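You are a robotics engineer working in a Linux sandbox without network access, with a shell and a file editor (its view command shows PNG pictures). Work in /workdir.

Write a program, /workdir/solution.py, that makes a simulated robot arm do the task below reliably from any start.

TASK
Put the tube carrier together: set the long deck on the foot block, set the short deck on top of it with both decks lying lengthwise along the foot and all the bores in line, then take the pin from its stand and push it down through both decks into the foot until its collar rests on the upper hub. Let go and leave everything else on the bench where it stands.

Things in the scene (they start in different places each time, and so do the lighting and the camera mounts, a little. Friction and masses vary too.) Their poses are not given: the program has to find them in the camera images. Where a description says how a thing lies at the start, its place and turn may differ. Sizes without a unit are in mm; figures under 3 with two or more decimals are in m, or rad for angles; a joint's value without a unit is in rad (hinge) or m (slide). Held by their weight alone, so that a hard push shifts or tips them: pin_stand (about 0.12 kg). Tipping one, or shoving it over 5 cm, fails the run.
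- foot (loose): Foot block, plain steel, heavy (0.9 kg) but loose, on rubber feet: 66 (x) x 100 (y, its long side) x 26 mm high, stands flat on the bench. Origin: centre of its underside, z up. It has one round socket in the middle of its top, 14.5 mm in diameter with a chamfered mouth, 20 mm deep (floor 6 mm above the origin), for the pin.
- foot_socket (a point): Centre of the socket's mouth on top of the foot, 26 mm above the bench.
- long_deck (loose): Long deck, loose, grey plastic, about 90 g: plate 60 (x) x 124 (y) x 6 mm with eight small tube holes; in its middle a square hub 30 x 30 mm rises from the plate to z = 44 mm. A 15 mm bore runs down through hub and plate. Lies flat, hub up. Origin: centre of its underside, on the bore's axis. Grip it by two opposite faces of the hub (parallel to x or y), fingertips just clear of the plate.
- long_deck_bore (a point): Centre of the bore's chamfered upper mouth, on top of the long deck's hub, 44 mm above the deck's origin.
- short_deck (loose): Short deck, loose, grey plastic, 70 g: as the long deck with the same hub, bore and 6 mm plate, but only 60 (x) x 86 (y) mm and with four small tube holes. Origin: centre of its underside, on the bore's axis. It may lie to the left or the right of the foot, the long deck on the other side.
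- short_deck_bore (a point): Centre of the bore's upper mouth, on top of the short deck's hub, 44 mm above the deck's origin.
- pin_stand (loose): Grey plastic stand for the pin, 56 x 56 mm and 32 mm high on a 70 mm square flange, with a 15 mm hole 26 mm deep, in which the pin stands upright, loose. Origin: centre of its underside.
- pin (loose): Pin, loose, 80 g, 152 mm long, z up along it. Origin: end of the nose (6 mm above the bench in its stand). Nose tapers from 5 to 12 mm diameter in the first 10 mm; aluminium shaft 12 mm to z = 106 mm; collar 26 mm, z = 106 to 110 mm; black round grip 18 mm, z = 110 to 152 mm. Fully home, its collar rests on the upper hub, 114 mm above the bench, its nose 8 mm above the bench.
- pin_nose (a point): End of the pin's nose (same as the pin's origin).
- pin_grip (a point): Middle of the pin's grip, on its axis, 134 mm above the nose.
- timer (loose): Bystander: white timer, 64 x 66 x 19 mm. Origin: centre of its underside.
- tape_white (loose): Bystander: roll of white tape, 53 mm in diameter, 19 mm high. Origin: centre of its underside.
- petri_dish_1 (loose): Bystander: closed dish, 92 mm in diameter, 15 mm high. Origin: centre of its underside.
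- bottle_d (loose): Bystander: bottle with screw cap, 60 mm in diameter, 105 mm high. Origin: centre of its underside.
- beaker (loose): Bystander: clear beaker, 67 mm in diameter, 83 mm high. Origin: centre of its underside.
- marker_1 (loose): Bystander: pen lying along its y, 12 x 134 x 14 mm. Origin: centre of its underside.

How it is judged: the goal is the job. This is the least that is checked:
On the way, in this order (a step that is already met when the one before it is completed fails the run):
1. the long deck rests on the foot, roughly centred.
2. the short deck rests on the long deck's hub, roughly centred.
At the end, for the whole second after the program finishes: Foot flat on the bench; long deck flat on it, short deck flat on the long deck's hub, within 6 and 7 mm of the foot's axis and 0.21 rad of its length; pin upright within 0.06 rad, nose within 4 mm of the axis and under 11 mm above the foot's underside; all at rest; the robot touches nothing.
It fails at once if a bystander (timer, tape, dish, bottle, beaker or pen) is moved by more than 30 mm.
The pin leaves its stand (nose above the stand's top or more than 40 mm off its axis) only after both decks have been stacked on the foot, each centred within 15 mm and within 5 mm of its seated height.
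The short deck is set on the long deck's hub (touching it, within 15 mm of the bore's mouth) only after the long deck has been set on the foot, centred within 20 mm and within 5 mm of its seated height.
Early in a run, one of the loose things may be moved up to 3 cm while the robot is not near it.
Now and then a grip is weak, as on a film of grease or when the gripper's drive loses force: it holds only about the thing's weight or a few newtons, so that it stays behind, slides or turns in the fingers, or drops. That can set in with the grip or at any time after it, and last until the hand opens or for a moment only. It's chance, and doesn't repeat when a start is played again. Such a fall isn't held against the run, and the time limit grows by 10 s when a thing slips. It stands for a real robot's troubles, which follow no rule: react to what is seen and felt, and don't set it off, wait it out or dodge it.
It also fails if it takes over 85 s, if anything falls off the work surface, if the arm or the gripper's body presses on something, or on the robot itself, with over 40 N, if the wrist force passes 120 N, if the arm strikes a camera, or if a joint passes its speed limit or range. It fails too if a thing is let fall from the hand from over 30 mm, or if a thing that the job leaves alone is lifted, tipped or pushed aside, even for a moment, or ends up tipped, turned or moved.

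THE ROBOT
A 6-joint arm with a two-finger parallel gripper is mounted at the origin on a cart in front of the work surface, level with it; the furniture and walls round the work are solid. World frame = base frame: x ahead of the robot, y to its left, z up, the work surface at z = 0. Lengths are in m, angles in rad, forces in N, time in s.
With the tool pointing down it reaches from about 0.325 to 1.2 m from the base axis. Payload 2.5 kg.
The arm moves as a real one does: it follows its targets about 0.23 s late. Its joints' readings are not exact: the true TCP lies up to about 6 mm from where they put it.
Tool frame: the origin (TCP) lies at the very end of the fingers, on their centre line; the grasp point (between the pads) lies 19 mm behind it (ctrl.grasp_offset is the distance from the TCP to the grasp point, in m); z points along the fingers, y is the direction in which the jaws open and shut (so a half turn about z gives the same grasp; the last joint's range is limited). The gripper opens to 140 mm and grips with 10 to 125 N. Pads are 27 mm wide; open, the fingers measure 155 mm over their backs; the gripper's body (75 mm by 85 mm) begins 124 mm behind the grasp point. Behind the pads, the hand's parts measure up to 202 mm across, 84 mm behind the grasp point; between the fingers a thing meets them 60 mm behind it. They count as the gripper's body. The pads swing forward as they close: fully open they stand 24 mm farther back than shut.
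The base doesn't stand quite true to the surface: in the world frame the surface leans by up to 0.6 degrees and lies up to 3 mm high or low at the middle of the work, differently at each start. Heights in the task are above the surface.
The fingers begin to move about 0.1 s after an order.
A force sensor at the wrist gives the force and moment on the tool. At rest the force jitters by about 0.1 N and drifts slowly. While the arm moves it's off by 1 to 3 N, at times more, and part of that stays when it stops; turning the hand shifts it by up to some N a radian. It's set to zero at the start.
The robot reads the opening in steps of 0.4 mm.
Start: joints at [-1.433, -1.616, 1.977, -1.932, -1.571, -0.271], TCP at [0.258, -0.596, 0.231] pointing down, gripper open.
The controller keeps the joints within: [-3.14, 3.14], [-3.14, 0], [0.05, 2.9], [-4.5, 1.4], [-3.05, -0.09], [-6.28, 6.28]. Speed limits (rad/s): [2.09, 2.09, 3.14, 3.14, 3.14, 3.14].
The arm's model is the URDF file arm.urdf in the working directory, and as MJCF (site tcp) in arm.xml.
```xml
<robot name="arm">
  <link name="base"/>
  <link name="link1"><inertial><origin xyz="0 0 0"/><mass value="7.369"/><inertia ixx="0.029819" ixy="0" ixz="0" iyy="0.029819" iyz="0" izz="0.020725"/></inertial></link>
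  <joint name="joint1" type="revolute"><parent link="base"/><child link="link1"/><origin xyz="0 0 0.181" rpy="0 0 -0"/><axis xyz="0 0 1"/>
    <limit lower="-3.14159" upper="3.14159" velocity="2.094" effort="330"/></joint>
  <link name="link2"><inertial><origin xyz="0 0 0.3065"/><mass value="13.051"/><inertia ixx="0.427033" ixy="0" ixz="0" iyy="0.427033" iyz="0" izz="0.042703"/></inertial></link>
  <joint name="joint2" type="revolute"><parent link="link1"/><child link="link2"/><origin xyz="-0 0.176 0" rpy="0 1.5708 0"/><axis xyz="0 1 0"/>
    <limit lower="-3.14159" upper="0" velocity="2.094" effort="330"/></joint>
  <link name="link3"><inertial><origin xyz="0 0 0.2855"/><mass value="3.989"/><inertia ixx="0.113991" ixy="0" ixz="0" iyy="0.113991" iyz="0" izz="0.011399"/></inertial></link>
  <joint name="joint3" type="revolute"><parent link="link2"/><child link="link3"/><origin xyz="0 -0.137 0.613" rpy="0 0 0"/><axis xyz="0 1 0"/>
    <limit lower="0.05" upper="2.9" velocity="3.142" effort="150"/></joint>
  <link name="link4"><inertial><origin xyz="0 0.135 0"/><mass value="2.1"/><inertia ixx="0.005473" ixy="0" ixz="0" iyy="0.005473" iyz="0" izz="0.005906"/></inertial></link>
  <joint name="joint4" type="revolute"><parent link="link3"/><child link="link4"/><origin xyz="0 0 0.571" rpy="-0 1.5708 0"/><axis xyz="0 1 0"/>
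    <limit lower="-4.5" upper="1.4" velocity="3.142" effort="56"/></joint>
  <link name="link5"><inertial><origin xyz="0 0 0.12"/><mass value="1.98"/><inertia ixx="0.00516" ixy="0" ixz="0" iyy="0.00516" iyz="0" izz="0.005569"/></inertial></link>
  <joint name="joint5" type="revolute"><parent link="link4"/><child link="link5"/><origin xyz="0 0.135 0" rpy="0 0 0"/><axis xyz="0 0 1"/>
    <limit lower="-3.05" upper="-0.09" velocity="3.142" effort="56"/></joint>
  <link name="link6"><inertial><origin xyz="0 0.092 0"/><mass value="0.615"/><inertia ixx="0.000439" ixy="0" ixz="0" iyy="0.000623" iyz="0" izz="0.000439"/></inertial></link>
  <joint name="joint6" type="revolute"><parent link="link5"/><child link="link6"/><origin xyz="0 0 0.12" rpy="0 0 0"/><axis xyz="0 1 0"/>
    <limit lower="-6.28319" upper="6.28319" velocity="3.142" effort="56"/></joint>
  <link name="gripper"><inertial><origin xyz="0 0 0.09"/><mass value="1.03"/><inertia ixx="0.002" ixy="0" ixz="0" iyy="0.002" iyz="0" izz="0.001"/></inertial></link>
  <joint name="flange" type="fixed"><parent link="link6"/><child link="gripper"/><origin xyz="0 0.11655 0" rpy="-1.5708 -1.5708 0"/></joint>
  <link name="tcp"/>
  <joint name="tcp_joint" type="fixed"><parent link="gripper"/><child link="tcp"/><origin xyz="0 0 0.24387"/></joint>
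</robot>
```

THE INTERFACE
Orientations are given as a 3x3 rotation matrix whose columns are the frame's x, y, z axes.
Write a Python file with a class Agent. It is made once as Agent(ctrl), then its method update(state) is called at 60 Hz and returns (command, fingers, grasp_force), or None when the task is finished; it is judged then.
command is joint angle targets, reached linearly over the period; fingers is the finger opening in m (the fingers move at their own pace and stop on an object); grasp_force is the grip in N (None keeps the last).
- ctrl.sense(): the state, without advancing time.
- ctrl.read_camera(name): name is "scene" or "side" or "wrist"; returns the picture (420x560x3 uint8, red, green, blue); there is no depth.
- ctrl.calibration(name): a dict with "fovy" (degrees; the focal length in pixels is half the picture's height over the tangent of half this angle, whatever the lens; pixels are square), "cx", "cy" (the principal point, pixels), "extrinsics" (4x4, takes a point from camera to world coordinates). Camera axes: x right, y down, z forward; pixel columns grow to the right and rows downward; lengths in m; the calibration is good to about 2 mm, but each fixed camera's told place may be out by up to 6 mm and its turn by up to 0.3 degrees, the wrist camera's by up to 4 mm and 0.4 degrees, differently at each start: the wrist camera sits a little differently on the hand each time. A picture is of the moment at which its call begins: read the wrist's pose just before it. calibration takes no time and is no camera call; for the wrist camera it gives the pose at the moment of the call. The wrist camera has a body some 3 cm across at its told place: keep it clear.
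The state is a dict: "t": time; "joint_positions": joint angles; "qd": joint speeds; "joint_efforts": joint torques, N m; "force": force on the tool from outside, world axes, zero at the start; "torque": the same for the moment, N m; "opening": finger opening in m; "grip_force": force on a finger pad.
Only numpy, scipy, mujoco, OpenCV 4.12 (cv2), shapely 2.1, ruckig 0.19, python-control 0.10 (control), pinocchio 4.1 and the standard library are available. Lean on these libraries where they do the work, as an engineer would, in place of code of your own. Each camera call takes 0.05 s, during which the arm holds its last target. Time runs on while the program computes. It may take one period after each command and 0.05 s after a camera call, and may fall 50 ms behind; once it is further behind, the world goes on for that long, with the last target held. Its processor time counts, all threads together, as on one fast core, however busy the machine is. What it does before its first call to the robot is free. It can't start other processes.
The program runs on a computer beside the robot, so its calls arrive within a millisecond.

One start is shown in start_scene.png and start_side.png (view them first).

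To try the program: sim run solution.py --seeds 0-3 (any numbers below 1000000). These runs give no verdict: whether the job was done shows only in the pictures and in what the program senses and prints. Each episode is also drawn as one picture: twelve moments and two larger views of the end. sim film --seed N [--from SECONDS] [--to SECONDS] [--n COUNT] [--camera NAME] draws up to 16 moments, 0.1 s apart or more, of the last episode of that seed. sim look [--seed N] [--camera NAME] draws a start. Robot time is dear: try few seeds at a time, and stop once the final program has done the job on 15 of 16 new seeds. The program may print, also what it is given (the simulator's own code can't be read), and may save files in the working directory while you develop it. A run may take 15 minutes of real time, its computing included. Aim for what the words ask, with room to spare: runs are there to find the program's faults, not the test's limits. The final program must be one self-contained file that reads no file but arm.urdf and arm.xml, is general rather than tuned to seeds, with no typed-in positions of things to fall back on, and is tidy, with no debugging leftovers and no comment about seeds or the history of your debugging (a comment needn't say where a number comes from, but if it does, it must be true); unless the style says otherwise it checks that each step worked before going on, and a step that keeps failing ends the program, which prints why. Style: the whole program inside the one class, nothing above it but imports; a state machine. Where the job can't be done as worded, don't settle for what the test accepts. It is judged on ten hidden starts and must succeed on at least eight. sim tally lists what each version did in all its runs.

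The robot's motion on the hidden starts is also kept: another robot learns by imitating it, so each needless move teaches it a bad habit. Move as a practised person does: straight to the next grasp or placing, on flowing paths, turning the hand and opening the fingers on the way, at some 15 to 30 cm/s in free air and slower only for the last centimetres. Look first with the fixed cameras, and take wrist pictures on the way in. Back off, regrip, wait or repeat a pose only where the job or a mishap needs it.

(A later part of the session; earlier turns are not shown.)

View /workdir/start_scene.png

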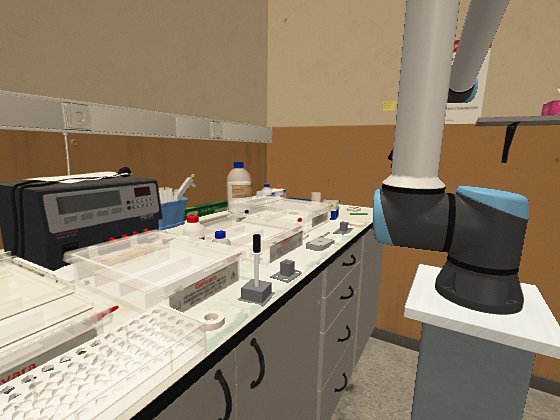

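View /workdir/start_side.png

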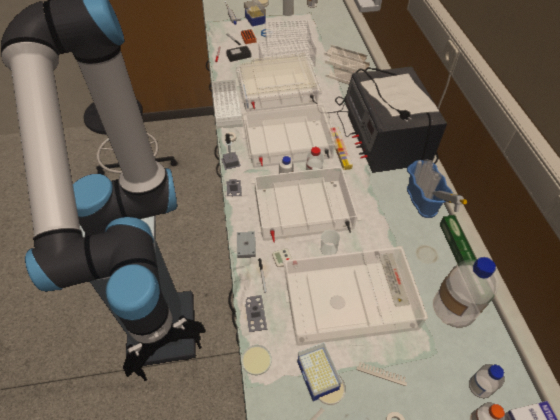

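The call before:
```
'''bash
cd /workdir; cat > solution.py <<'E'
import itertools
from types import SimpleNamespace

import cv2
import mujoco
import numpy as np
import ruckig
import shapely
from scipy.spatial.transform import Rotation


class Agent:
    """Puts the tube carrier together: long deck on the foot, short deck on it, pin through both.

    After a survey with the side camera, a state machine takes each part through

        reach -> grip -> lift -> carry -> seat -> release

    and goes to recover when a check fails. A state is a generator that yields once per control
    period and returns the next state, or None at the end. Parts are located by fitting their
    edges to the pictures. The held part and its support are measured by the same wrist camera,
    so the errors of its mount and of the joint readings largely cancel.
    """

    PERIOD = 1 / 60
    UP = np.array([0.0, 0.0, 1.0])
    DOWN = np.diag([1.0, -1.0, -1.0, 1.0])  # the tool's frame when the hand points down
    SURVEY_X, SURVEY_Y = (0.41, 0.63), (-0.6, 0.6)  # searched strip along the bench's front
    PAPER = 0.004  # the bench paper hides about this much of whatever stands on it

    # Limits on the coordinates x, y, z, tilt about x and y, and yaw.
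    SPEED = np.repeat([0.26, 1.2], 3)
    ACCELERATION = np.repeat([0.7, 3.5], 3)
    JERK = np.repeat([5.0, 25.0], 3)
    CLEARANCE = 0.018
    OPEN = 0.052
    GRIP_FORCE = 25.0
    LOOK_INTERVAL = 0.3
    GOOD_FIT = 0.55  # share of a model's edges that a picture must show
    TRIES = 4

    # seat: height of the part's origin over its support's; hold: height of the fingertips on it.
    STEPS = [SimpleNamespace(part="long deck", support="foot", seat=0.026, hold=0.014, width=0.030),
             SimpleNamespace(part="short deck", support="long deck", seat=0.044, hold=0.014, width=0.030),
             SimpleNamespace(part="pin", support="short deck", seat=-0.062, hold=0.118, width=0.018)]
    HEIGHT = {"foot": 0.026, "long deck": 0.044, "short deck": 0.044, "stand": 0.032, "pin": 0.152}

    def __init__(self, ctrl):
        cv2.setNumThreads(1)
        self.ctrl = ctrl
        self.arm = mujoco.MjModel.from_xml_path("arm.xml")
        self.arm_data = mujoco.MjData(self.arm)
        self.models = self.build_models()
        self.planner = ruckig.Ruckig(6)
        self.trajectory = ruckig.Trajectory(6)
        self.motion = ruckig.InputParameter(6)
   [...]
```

```text
0.43 {'foot': [0.49, -0.043], 'long deck': [0.535, -0.431], 'short deck': [0.484, 0.088], 'stand': [0.487, 0.384]}
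0.37 {'foot': [0.478, -0.136], 'long deck': [0.502, -0.405], 'short deck': [0.475, 0.052], 'stand': [0.49, 0.437]}
0.38 {'foot': [0.478, -0.076], 'long deck': [0.493, -0.339], 'short deck': [0.493, 0.127], 'stand': [0.481, 0.395]}
0.37 {'foot': [0.463, -0.031], 'long deck': [0.502, 0.142], 'short deck': [0.481, -0.387], 'stand': [0.49, 0.449]}
0.29 {'foot': [0.481, -0.091], 'long deck': [0.526, -0.378], 'short deck': [0.46, 0.213], 'stand': [0.478, 0.434]}
0.32 {'foot': [0.466, 0.025], 'long deck': [0.496, 0.172], 'short deck': [0.487, -0.351], 'stand': [0.484, 0.402]}
===== 65592
2.9 reach long deck [502.4, 161.6, 3.5] [0.0, -0.0, -14.6] [0.93] 20ms
3.2 reach long deck [502.7, 162.7, 2.9] [0.1, -0.0, -14.6] [0.95, 0.95] 24ms
3.6 reach long deck [502.9, 163.5, 2.6] [0.1, -0.0, -14.6] [0.95, 0.96] 36ms
3.9 reach long deck [502.9, 163.8, 2.5] [0.1, -0.1, -14.7] [0.97, 0.97] 26ms
4.2 reach long deck [503.0, 163.9, 2.5] [0.1, -0.1, -14.4] [0.95, 0.95] 25ms
5.1 lift long deck H [0.7, -1.9, -15.0] [0.0, -0.5, -0.2] sup [493.1, 3.9, 1.0] [0.0, 0.0, 2.2] [0.79, 0.9] 38ms
5.5 carry long deck H [0.6, -1.9, -14.7] [0.0, -0.4, -0.2] sup [493.0, 3.9, 1.0] [0.0, 0.0, 2.2] [0.97, 0.95, 0.95] 38ms
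5.8 carry long deck H [0.6, -1.9, -14.4] [0.1, -0.3, -0.2] sup [493.4, 4.0, 0.9] [0.1, 0.0, 2.2] [0.93, 0.96, 0.96] 47ms
6.1 carry long deck H [0.6, -1.9, -14.3] [0.1, -0.3, -0.2] sup [494.0, 3.9, 1.0] [0.1, -0.0, 2.2] [0.89, 0.98, 0.98] 41ms
6.4 carry long deck H [0.6, -1.9, -14.2] [0.1, -0.3, -0.2] sup [494.1, 3.9, 1.0] [0.1, -0.0, 2.2] [0.92, 1.0, 1.0] 32ms
6.7 carry long deck H [0.6, -1.9, -14.1] [0.1, -0.3, -0.2] sup [494.3, 3.9, 1.0] [0.1, -0.0, 2.2] [0.91, 0.93, 0.93] 32ms
8.0 release long deck [494.7, 3.5, 28.2] [-0.1, -0.0, 2.4] INPLACE [0.91, 0.91] 23ms
9.1 reach short deck [494.8, -354.7, 0.6] [-0.0, -0.0, -1.0] [0.92] 19ms
9.4 reach short deck [494.8, -355.5, -0.2] [0.0, -0.0, -1.1] [0.95, 0.95] 22ms
9.7 reach short deck [494.9, -355.9, -0.6] [0.0, -0.1, -1.1] [0.95, 0.95] 21ms
10.0 reach short deck [494.8, -356.1, -1.0] [0.0, -0.1, -1.0] [0.97, 0.97] 23ms
10.3 reach short deck [494.9, -356.1, -1.2] [0.0, -0.1, -1.1] [0.99, 0.99] 22ms
11.3 lift short deck H [0.4, -2.1, -14.4] [-0.0, -0.4, -0.0] [0.8] 9ms
11.6 carry short deck H [0.3, -2.1, -14.2] [-0.0, -0.2, -0.0] [0.96] 14ms
11.9 carry short deck H [0.2, -2.0, -14.1] [-0.0, -0.1, -0.0] [0.95] 15ms
12.2 carry short deck H [0.1, -2.0, -14.1] [-0.0, -0.0, -0.0] [0.95] 14ms
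12.5 carry short deck H [0.1, -2.0, -14.0] [-0.0, 0.0, -0.0] sup [494.5, 3.1, 26.8] [-0.1, -0.0, 2.5] [0.96, 0.84, 0.84] 42ms
12.8 carry short deck H [0.1, -2.0, -14.0] [-0.0, 0.1, -0.0] sup [494.6, 3.1, 27.2] [-0.0, -0.1, 2.6] [0.89, 0.92, 0.92] 39ms
13.1 carry short deck H [0.1, -2.0, -14.1] [-0.0, 0.1, -0.1] sup [494.6, 3.1, 27.2] [-0.0, -0.1, 2.6] [0.87, 0.56, 0.0] 34ms
13.4 carry short deck H [0.1, -2.0, -14.1] [-0.0, 0.1, -0.1] sup [494.6, 3.1, 27.2] [-0.0, -0.1, 2.6] [0.83, 0.0, 0.0] 28ms
13.8 carry short deck H [0.1, -2.0, -14.1] [-0.0, 0.1, -0.1] sup [494.6, 3.1, 27.2] [-0.0, -0.1, 2.6] [0.83, 0.0, 0.0] 31ms
14.9 release short deck [499.7, 3.9, 72.0] [0.0, 0.1, 2.3] [0.54, 0.89] 22ms
15.8 recover short deck [500.6, 4.3, 74.0] [0.6, -0.7, 2.2] [0.89, 0.45, 0.27, 0.22, 0.17, 0.21, 0.23, 0.24, 0.27, 0.26, 0.3] 287ms
16.1 reach short deck [500.7, 4.2, 74.3] [0.6, -0.7, 2.3] [0.9, 0.91] 22ms
16.4 reach short deck [500.6, 4.2, 74.3] [0.6, -0.7, 2.3] [0.88, 0.88] 21ms
16.7 reach short deck [500.6, 4.2, 73.7] [0.6, -0.7, 2.2] [0.86, 0.82] 18ms
17.6 lift short deck H [-0.4, -1.7, -14.8] [0.5, -0.3, -0.7] sup [494.6, 3.1, 27.2] [-0.0, -0.1, 2.6] [0.83, 0.25, 0.34] 26ms
17.9 carry short deck H [0.2, -1.7, -18.9] [0.5, -1.3, -0.6] sup [494.6, 3.1, 27.2] [-0.0, -0.1, 2.6] [0.83, 0.0, 0.0] 27ms
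19.8 release short deck [500.6, 3.8, 74.0] [0.3, 1.9, 1.7] [0.19, 0.65] 21ms
21.0 reach pin [496.6, 387.5, 10.9] [-4.3, 1.0, 0.0] [0.96, 0.75] 37ms
21.3 reach pin [496.4, 387.6, 10.6] [-4.7, 0.8, -0.0] [0.95, 0.95, 0.85] 33ms
21.6 reach pin [496.1, 388.6, 10.2] [-4.1, 0.6, -0.0] [0.56, 0.6, 0.86] 38ms
21.9 reach pin [495.3, 389.6, 10.2] [-3.7, 0.9, -0.0] [0.69, 0.62, 0.94] 46ms
22.2 reach pin [495.0, 389.4, 10.4] [-3.8, 1.1, -0.0] [0.87, 0.87, 0.92] 48ms
23.3 lift pin H [-0.9, -1.0, -122.5] [0.7, 0.4, 0.0] [0.88] 8ms
26.3 recover pin [493.2, 385.6, 10.9] [-10.7, 6.2, -0.0] [0.0, 0.0, 0.0, 0.0, 0.0, 0.0, 0.0, 0.0, 0.0, 0.0, 0.33, 0.52, 0.86] 54ms
26.6 reach pin [493.3, 384.8, 11.0] [-11.0, 6.2, -0.0] [0.31, 0.62, 0.89] 45ms
26.9 reach pin [493.2, 384.7, 11.2] [-11.0, 6.3, -0.0] [0.61, 0.61, 0.86] 46ms
27.2 reach pin [493.5, 384.5, 11.4] [-11.2, 6.1, -0.0] [0.61, 0.6, 0.92] 48ms
27.5 reach pin [493.4, 384.4, 11.5] [-11.2, 6.2, -0.0] [0.61, 0.61, 0.91] 41ms
27.8 reach pin [493.5, 384.3, 11.7] [-11.2, 6.2, -0.0] [0.6, 0.6, 0.88] 43ms
28.1 reach pin [493.5, 384.4, 11.8] [-11.2, 6.2, -0.0] [0.6, 0.61, 0.86] 49ms
28.4 reach pin [493.5, 384.4, 11.9] [-11.2, 6.2, -0.0] [0.6, 0.61, 0.88] 49ms
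28.7 reach pin [493.6, 384.2, 12.0] [-11.3, 6.1, -0.0] [0.6, 0.61, 0.88] 47ms
29.6 recover pin [493.1, 384.2, 12.1] [-11.2, 6.3, 0.0] [0.0, 0.0, 0.0, 0.0, 0.0, 0.0, 0.0, 0.0, 0.0, 0.0, 0.6, 0.57, 0.92] 51ms
29.9 reach pin [492.7, 384.0, 12.2] [-11.3, 6.4, 0.0] [0.64, 0.63, 0.86] 44ms
30.2 reach pin [493.2, 384.1, 12.2] [-11.3, 6.3, 0.0] [0.62, 0.62, 0.9] 46ms
30.5 reach pin [493.5, 384.0, 12.2] [-11.3, 6.2, -0.0] [0.61, 0.63, 0.85] 36ms
30.8 reach pin [493.5, 384.2, 12.3] [-11.3, 6.2, -0.0] [0.6, 0.61, 0.85] 39ms
31.1 reach pin [493.6, 384.2, 12.4] [-11.3, 6.1, -0.0] [0.6, 0.6, 0.88] 45ms
31.4 reach pin [493.6, 384.4, 12.4] [-11.2, 6.2, -0.0] [0.6, 0.6, 0.85] 43ms
31.7 reach pin [493.6, 384.4, 12.5] [-11.2, 6.2, -0.0] [0.6, 0.61, 0.85] 39ms
32.0 reach pin [493.7, 384.2, 12.6] [-11.3, 6.1, -0.0] [0.6, 0.61, 0.85] 45ms
32.9 recover pin [493.2, 384.2, 12.7] [-11.2, 6.3, 0.0] [0.0, 0.0, 0.0, 0.0, 0.0, 0.0, 0.0, 0.0, 0.0, 0.0, 0.57, 0.61, 0.91] 58ms
33.2 reach pin [493.1, 384.0, 12.7] [-11.3, 6.3, 0.0] [0.6, 0.64, 0.9] 46ms
33.5 reach pin [493.2, 384.1, 12.7] [-11.2, 6.4, 0.0] [0.6, 0.62, 0.79] 49ms
33.8 reach pin [493.7, 384.0, 12.7] [-11.4, 6.2, -0.0] [0.62, 0.62, 0.88] 50ms
34.1 reach pin [493.6, 384.3, 12.7] [-11.2, 6.2, -0.0] [0.6, 0.61, 0.84] 42ms
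34.4 reach pin [493.7, 384.3, 12.8] [-11.3, 6.1, -0.0] [0.6, 0.6, 0.85] 49ms
34.8 reach pin [493.7, 384.2, 12.9] [-11.3, 6.2, -0.0] [0.6, 0.6, 0.84] 49ms
35.1 reach pin [493.7, 384.3, 12.9] [-11.3, 6.1, -0.0] [0.6, 0.6, 0.84] 47ms
35.4 reach pin [493.6, 384.4, 13.0] [-11.2, 6.2, -0.0] [0.6, 0.6, 0.85] 47ms
===== 70732
1.3 reach long deck [483.1, -348.7, -0.9] [-0.0, 0.0, -13.9] [0.76] 21ms
1.6 reach long deck [483.6, -348.5, -1.5] [-0.0, 0.0, -13.8] [0.84, 0.84] 26ms
1.9 reach long deck [484.0, -348.6, -1.7] [-0.1, 0.0, -13.9] [0.95, 0.95] 25ms
2.2 reach long deck [484.1, -349.0, -1.4] [-0.1, 0.0, -14.0] [0.96, 0.96] 25ms
2.5 reach long deck [484.4, -348.9, -1.0] [-0.0, -0.0, -14.0] [0.97, 0.97] 25ms
3.4 lift long deck H [0.4, -1.7, -14.5] [0.0, -0.5, -0.1] [0.85] 9ms
3.7 carry long deck H [0.3, -1.6, -14.2] [0.0, -0.3, -0.1] [0.99] 13ms
4.0 carry long deck H [0.2, -1.6, -14.0] [0.1, -0.3, -0.1] [0.99] 13ms
4.3 carry long deck H [0.2, -1.6, -13.9] [0.1, -0.2, -0.1] sup [482.0, -59.9, 0.8] [0.0, -0.0, -14.6] [0.95, 0.88] 31ms
4.6 carry long deck H [0.1, -1.6, -13.8] [0.1, -0.2, -0.1] sup [481.8, -59.5, 0.5] [0.0, -0.0, -14.4] [0.96, 0.88, 0.87] 37ms
5.0 carry long deck H [0.1, -1.6, -13.8] [0.1, -0.2, -0.1] sup [481.8, -59.5, 0.5] [0.0, -0.0, -14.4] [1.0, 0.0, 0.0] 28ms
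5.3 carry long deck H [0.1, -1.6, -13.8] [0.1, -0.2, -0.1] sup [481.8, -59.7, 0.7] [0.0, -0.0, -14.5] [1.0, 1.0, 1.0] 35ms
6.3 release long deck [482.2, -60.1, 28.6] [-0.1, 0.0, -14.2] INPLACE [0.99, 0.99] 25ms
6.6 reach short deck [488.0, 115.1, 2.2] [-0.0, -0.0, -23.1] [0.9] 19ms
7.0 reach short deck [487.9, 115.9, 1.7] [-0.0, -0.0, -23.1] [0.95, 0.95] 25ms
7.3 reach short deck [487.6, 116.6, 1.2] [-0.0, -0.0, -23.0] [0.93, 0.93] 24ms
7.6 reach short deck [487.3, 116.6, 1.6] [-0.0, -0.0, -22.9] [0.99, 0.99] 24ms
7.9 reach short deck [487.4, 116.6, 1.8] [0.0, -0.0, -22.9] [0.98, 0.98] 24ms
8.9 lift short deck H [0.9, -1.7, -13.9] [0.0, -0.7, 0.1] sup [481.4, -59.2, 27.3] [-0.1, 0.0, -14.3] [0.86, 0.92, 0.93] 33ms
9.2 carry short deck H [0.8, -1.6, -13.6] [0.0, -0.5, 0.0] sup [481.2, -59.3, 27.9] [-0.1, 0.0, -14.3] [1.0, 0.96, 0.96] 37ms
9.5 carry short deck H [0.8, -1.6, -13.5] [0.0, -0.5, 0.0] sup [481.5, -59.9, 28.3] [-0.1, 0.0, -14.1] [1.0, 0.85, 0.86] 40ms
9.8 carry short deck H [0.8, -1.7, -13.4] [0.0, -0.4, 0.0] sup [481.9, -60.5, 28.3] [-0.1, 0.0, -14.3] [0.93, 0.85, 0.85] 37ms
10.1 carry short deck H [0.7, -1.7, -13.3] [0.1, -0.4, 0.0] sup [481.9, -60.5, 28.3] [-0.1, 0.0, -14.3] [0.92, 0.58, 0.0] 34ms
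10.4 carry short deck H [0.7, -1.7, -13.2] [0.1, -0.4, -0.0] sup [481.9, -60.5, 28.3] [-0.1, 0.0, -14.3] [0.86, 0.0, 0.0] 32ms
10.7 carry short deck H [0.7, -1.7, -13.2] [0.1, -0.4, -0.0] sup [481.9, -60.5, 28.3] [-0.1, 0.0, -14.3] [0.86, 0.0, 0.0] 29ms
12.2 release short deck [487.3, -62.0, 71.9] [-0.3, 0.0, -13.9] [0.83, 0.81] 22ms
13.7 reach pin [480.4, 381.6, 6.6] [0.8, -5.4, 0.0] [0.9, 0.74] 31ms
14.0 reach pin [480.1, 382.0, 6.9] [1.4, -5.3, 0.0] [0.89, 0.88, 0.68] 41ms
14.3 reach pin [480.0, 381.2, 7.6] [1.6, -5.3, -0.0] [0.32, 0.83, 0.8] 42ms
14.6 reach pin [479.6, 381.0, 7.5] [1.9, -5.0, 0.0] [0.62, 0.69, 0.8] 39ms
14.9 reach pin [480.1, 381.2, 7.4] [2.0, -5.3, -0.0] [0.6, 0.73, 0.88] 40ms
15.9 lift pin H [-0.5, -1.7, -119.0] [2.5, 0.4, -0.1] [0.52] 8ms
16.2 carry pin H [-0.5, -1.7, -119.0] [2.5, 0.4, -0.1] [0.28, 0.39] 43ms
16.5 carry pin H [-0.5, -1.7, -119.0] [2.5, 0.4, -0.1] [0.31, 0.4] 64ms
16.8 carry pin H [-0.5, -1.7, -119.0] [2.5, 0.4, -0.1] [0.35, 0.37] 58ms
17.1 carry pin H [-0.5, -1.7, -119.0] [2.5, 0.4, -0.1] [0.31, 0.37] 71ms
17.4 carry pin H [-0.5, -1.7, -119.0] [2.5, 0.4, -0.1] sup [487.1, -62.5, 73.6] [-0.3, 0.0, -13.9] [0.3, 0.43, 0.81, 0.81] 85ms
17.7 carry pin H [-0.5, -1.7, -119.0] [2.5, 0.4, -0.1] sup [487.4, -63.2, 73.5] [-0.3, 0.0, -14.1] [0.3, 0.35, 0.82, 0.83] 92ms
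18.0 carry pin H [-0.5, -1.7, -119.0] [2.5, 0.4, -0.1] sup [487.6, -63.3, 73.3] [-0.3, 0.0, -14.1] [0.26, 0.26, 0.77, 0.76] 98ms
18.3 carry pin H [-0.5, -1.7, -119.0] [2.5, 0.4, -0.1] sup [487.7, -63.0, 73.3] [-0.3, 0.0, -14.2] [0.35, 0.45, 0.86, 0.87] 91ms
18.6 carry pin H [-0.5, -1.7, -119.0] [2.5, 0.4, -0.1] sup [487.7, -62.9, 73.2] [-0.3, -0.0, -14.2] [0.31, 0.39, 0.87, 0.87] 91ms
20.7 recover pin [478.0, 380.5, 7.3] [0.0, -0.0, 25.3] [0.21, 0.24, 0.23, 0.34, 0.24, 0.33, 0.26, 0.19, 0.09, 0.07, 0.0, 0.0, 0.0] 93ms
22.1 reach pin [478.0, 380.5, 7.3] [0.0, -0.0, 25.3] [0.97, 0.98, 0.18] 43ms
22.4 reach pin [478.0, 380.5, 7.3] [0.0, -0.0, 25.3] [0.94, 0.93, 0.22] 39ms
22.7 reach pin [478.0, 380.5, 7.3] [0.0, -0.0, 25.3] [0.93, 0.93, 0.37] 34ms
23.0 reach pin [478.0, 380.5, 7.3] [0.0, -0.0, 25.3] [0.31, 0.61, 0.16] 38ms
23.3 reach pin [478.0, 380.5, 7.3] [0.0, -0.0, 25.3] [0.28, 0.69, 0.19] 50ms
23.6 reach pin [478.0, 380.5, 7.3] [0.0, -0.0, 25.3] [0.28, 0.71, 0.16] 41ms
23.9 reach pin [478.0, 380.5, 7.3] [0.0, -0.0, 25.3] [0.23, 0.66, 0.15] 38ms
24.2 reach pin [478.0, 380.5, 7.3] [0.0, -0.0, 25.3] [0.6, 0.68, 0.16] 37ms
24.6 reach pin [478.0, 380.5, 7.3] [0.0, -0.0, 25.3] [0.24, 0.68, 0.16] 33ms
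24.9 reach pin [478.0, 380.5, 7.3] [0.0, -0.0, 25.3] [0.23, 0.68, 0.16] 35ms
25.2 reach pin [478.0, 380.5, 7.3] [0.0, -0.0, 25.3] [0.24, 0.65, 0.16] 29ms
26.1 recover pin [477.6, 376.8, 6.8] [0.1, -0.1, 25.2] [0.0, 0.0, 0.0, 0.0, 0.0, 0.0, 0.0, 0.0, 0.0, 0.0, 0.55, 0.64, 0.19] 40ms
26.4 reach pin [477.6, 376.8, 6.8] [0.1, -0.1, 25.2] [0.55, 0.64, 0.21] 33ms
26.7 reach pin [477.6, 376.8, 6.8] [0.1, -0.1, 25.2] [0.64, 0.66, 0.19] 36ms
27.0 reach pin [477.6, 376.8, 6.8] [0.1, -0.1, 25.2] [0.26, 0.72, 0.26] 41ms
27.3 reach pin [477.6, 376.8, 6.8] [0.1, -0.1, 25.2] [0.24, 0.69, 0.16] 41ms
27.6 reach pin [477.6, 376.8, 6.8] [0.1, -0.1, 25.2] [0.26, 0.68, 0.37] 30ms
27.9 reach pin [477.6, 376.8, 6.8] [0.1, -0.1, 25.2] [0.25, 0.66, 0.19] 40ms
28.2 reach pin [477.6, 376.8, 6.8] [0.1, -0.1, 25.2] [0.62, 0.7, 0.16] 39ms
28.5 reach pin [477.6, 376.8, 6.8] [0.1, -0.1, 25.2] [0.62, 0.71, 0.19] 40ms
29.4 recover pin [477.6, 376.7, 6.8] [0.1, -0.1, 25.2] [0.0, 0.0, 0.0, 0.0, 0.0, 0.0, 0.0, 0.0, 0.0, 0.0, 0.56, 0.66, 0.19] 52ms
29.7 reach pin [477.6, 376.7, 6.8] [0.1, -0.1, 25.2] [0.55, 0.64, 0.21] 45ms
30.0 reach pin [477.6, 376.7, 6.8] [0.1, -0.1, 25.2] [0.62, 0.62, 0.19] 42ms
30.3 reach pin [477.6, 376.7, 6.8] [0.1, -0.1, 25.2] [0.64, 0.7, 0.19] 42ms
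30.6 reach pin [477.6, 376.7, 6.8] [0.1, -0.1, 25.2] [0.71, 0.69, 0.16] 45ms
30.9 reach pin [477.6, 376.7, 6.8] [0.1, -0.1, 25.2] [0.6, 0.71, 0.16] 44ms
31.2 reach pin [477.6, 376.7, 6.8] [0.1, -0.1, 25.2] [0.62, 0.69, 0.16] 45ms
31.5 reach pin [477.6, 376.7, 6.8] [0.1, -0.1, 25.2] [0.62, 0.71, 0.37] 48ms
31.8 reach pin [477.6, 376.7, 6.8] [0.1, -0.1, 25.2] [0.62, 0.71, 0.19] 49ms
```

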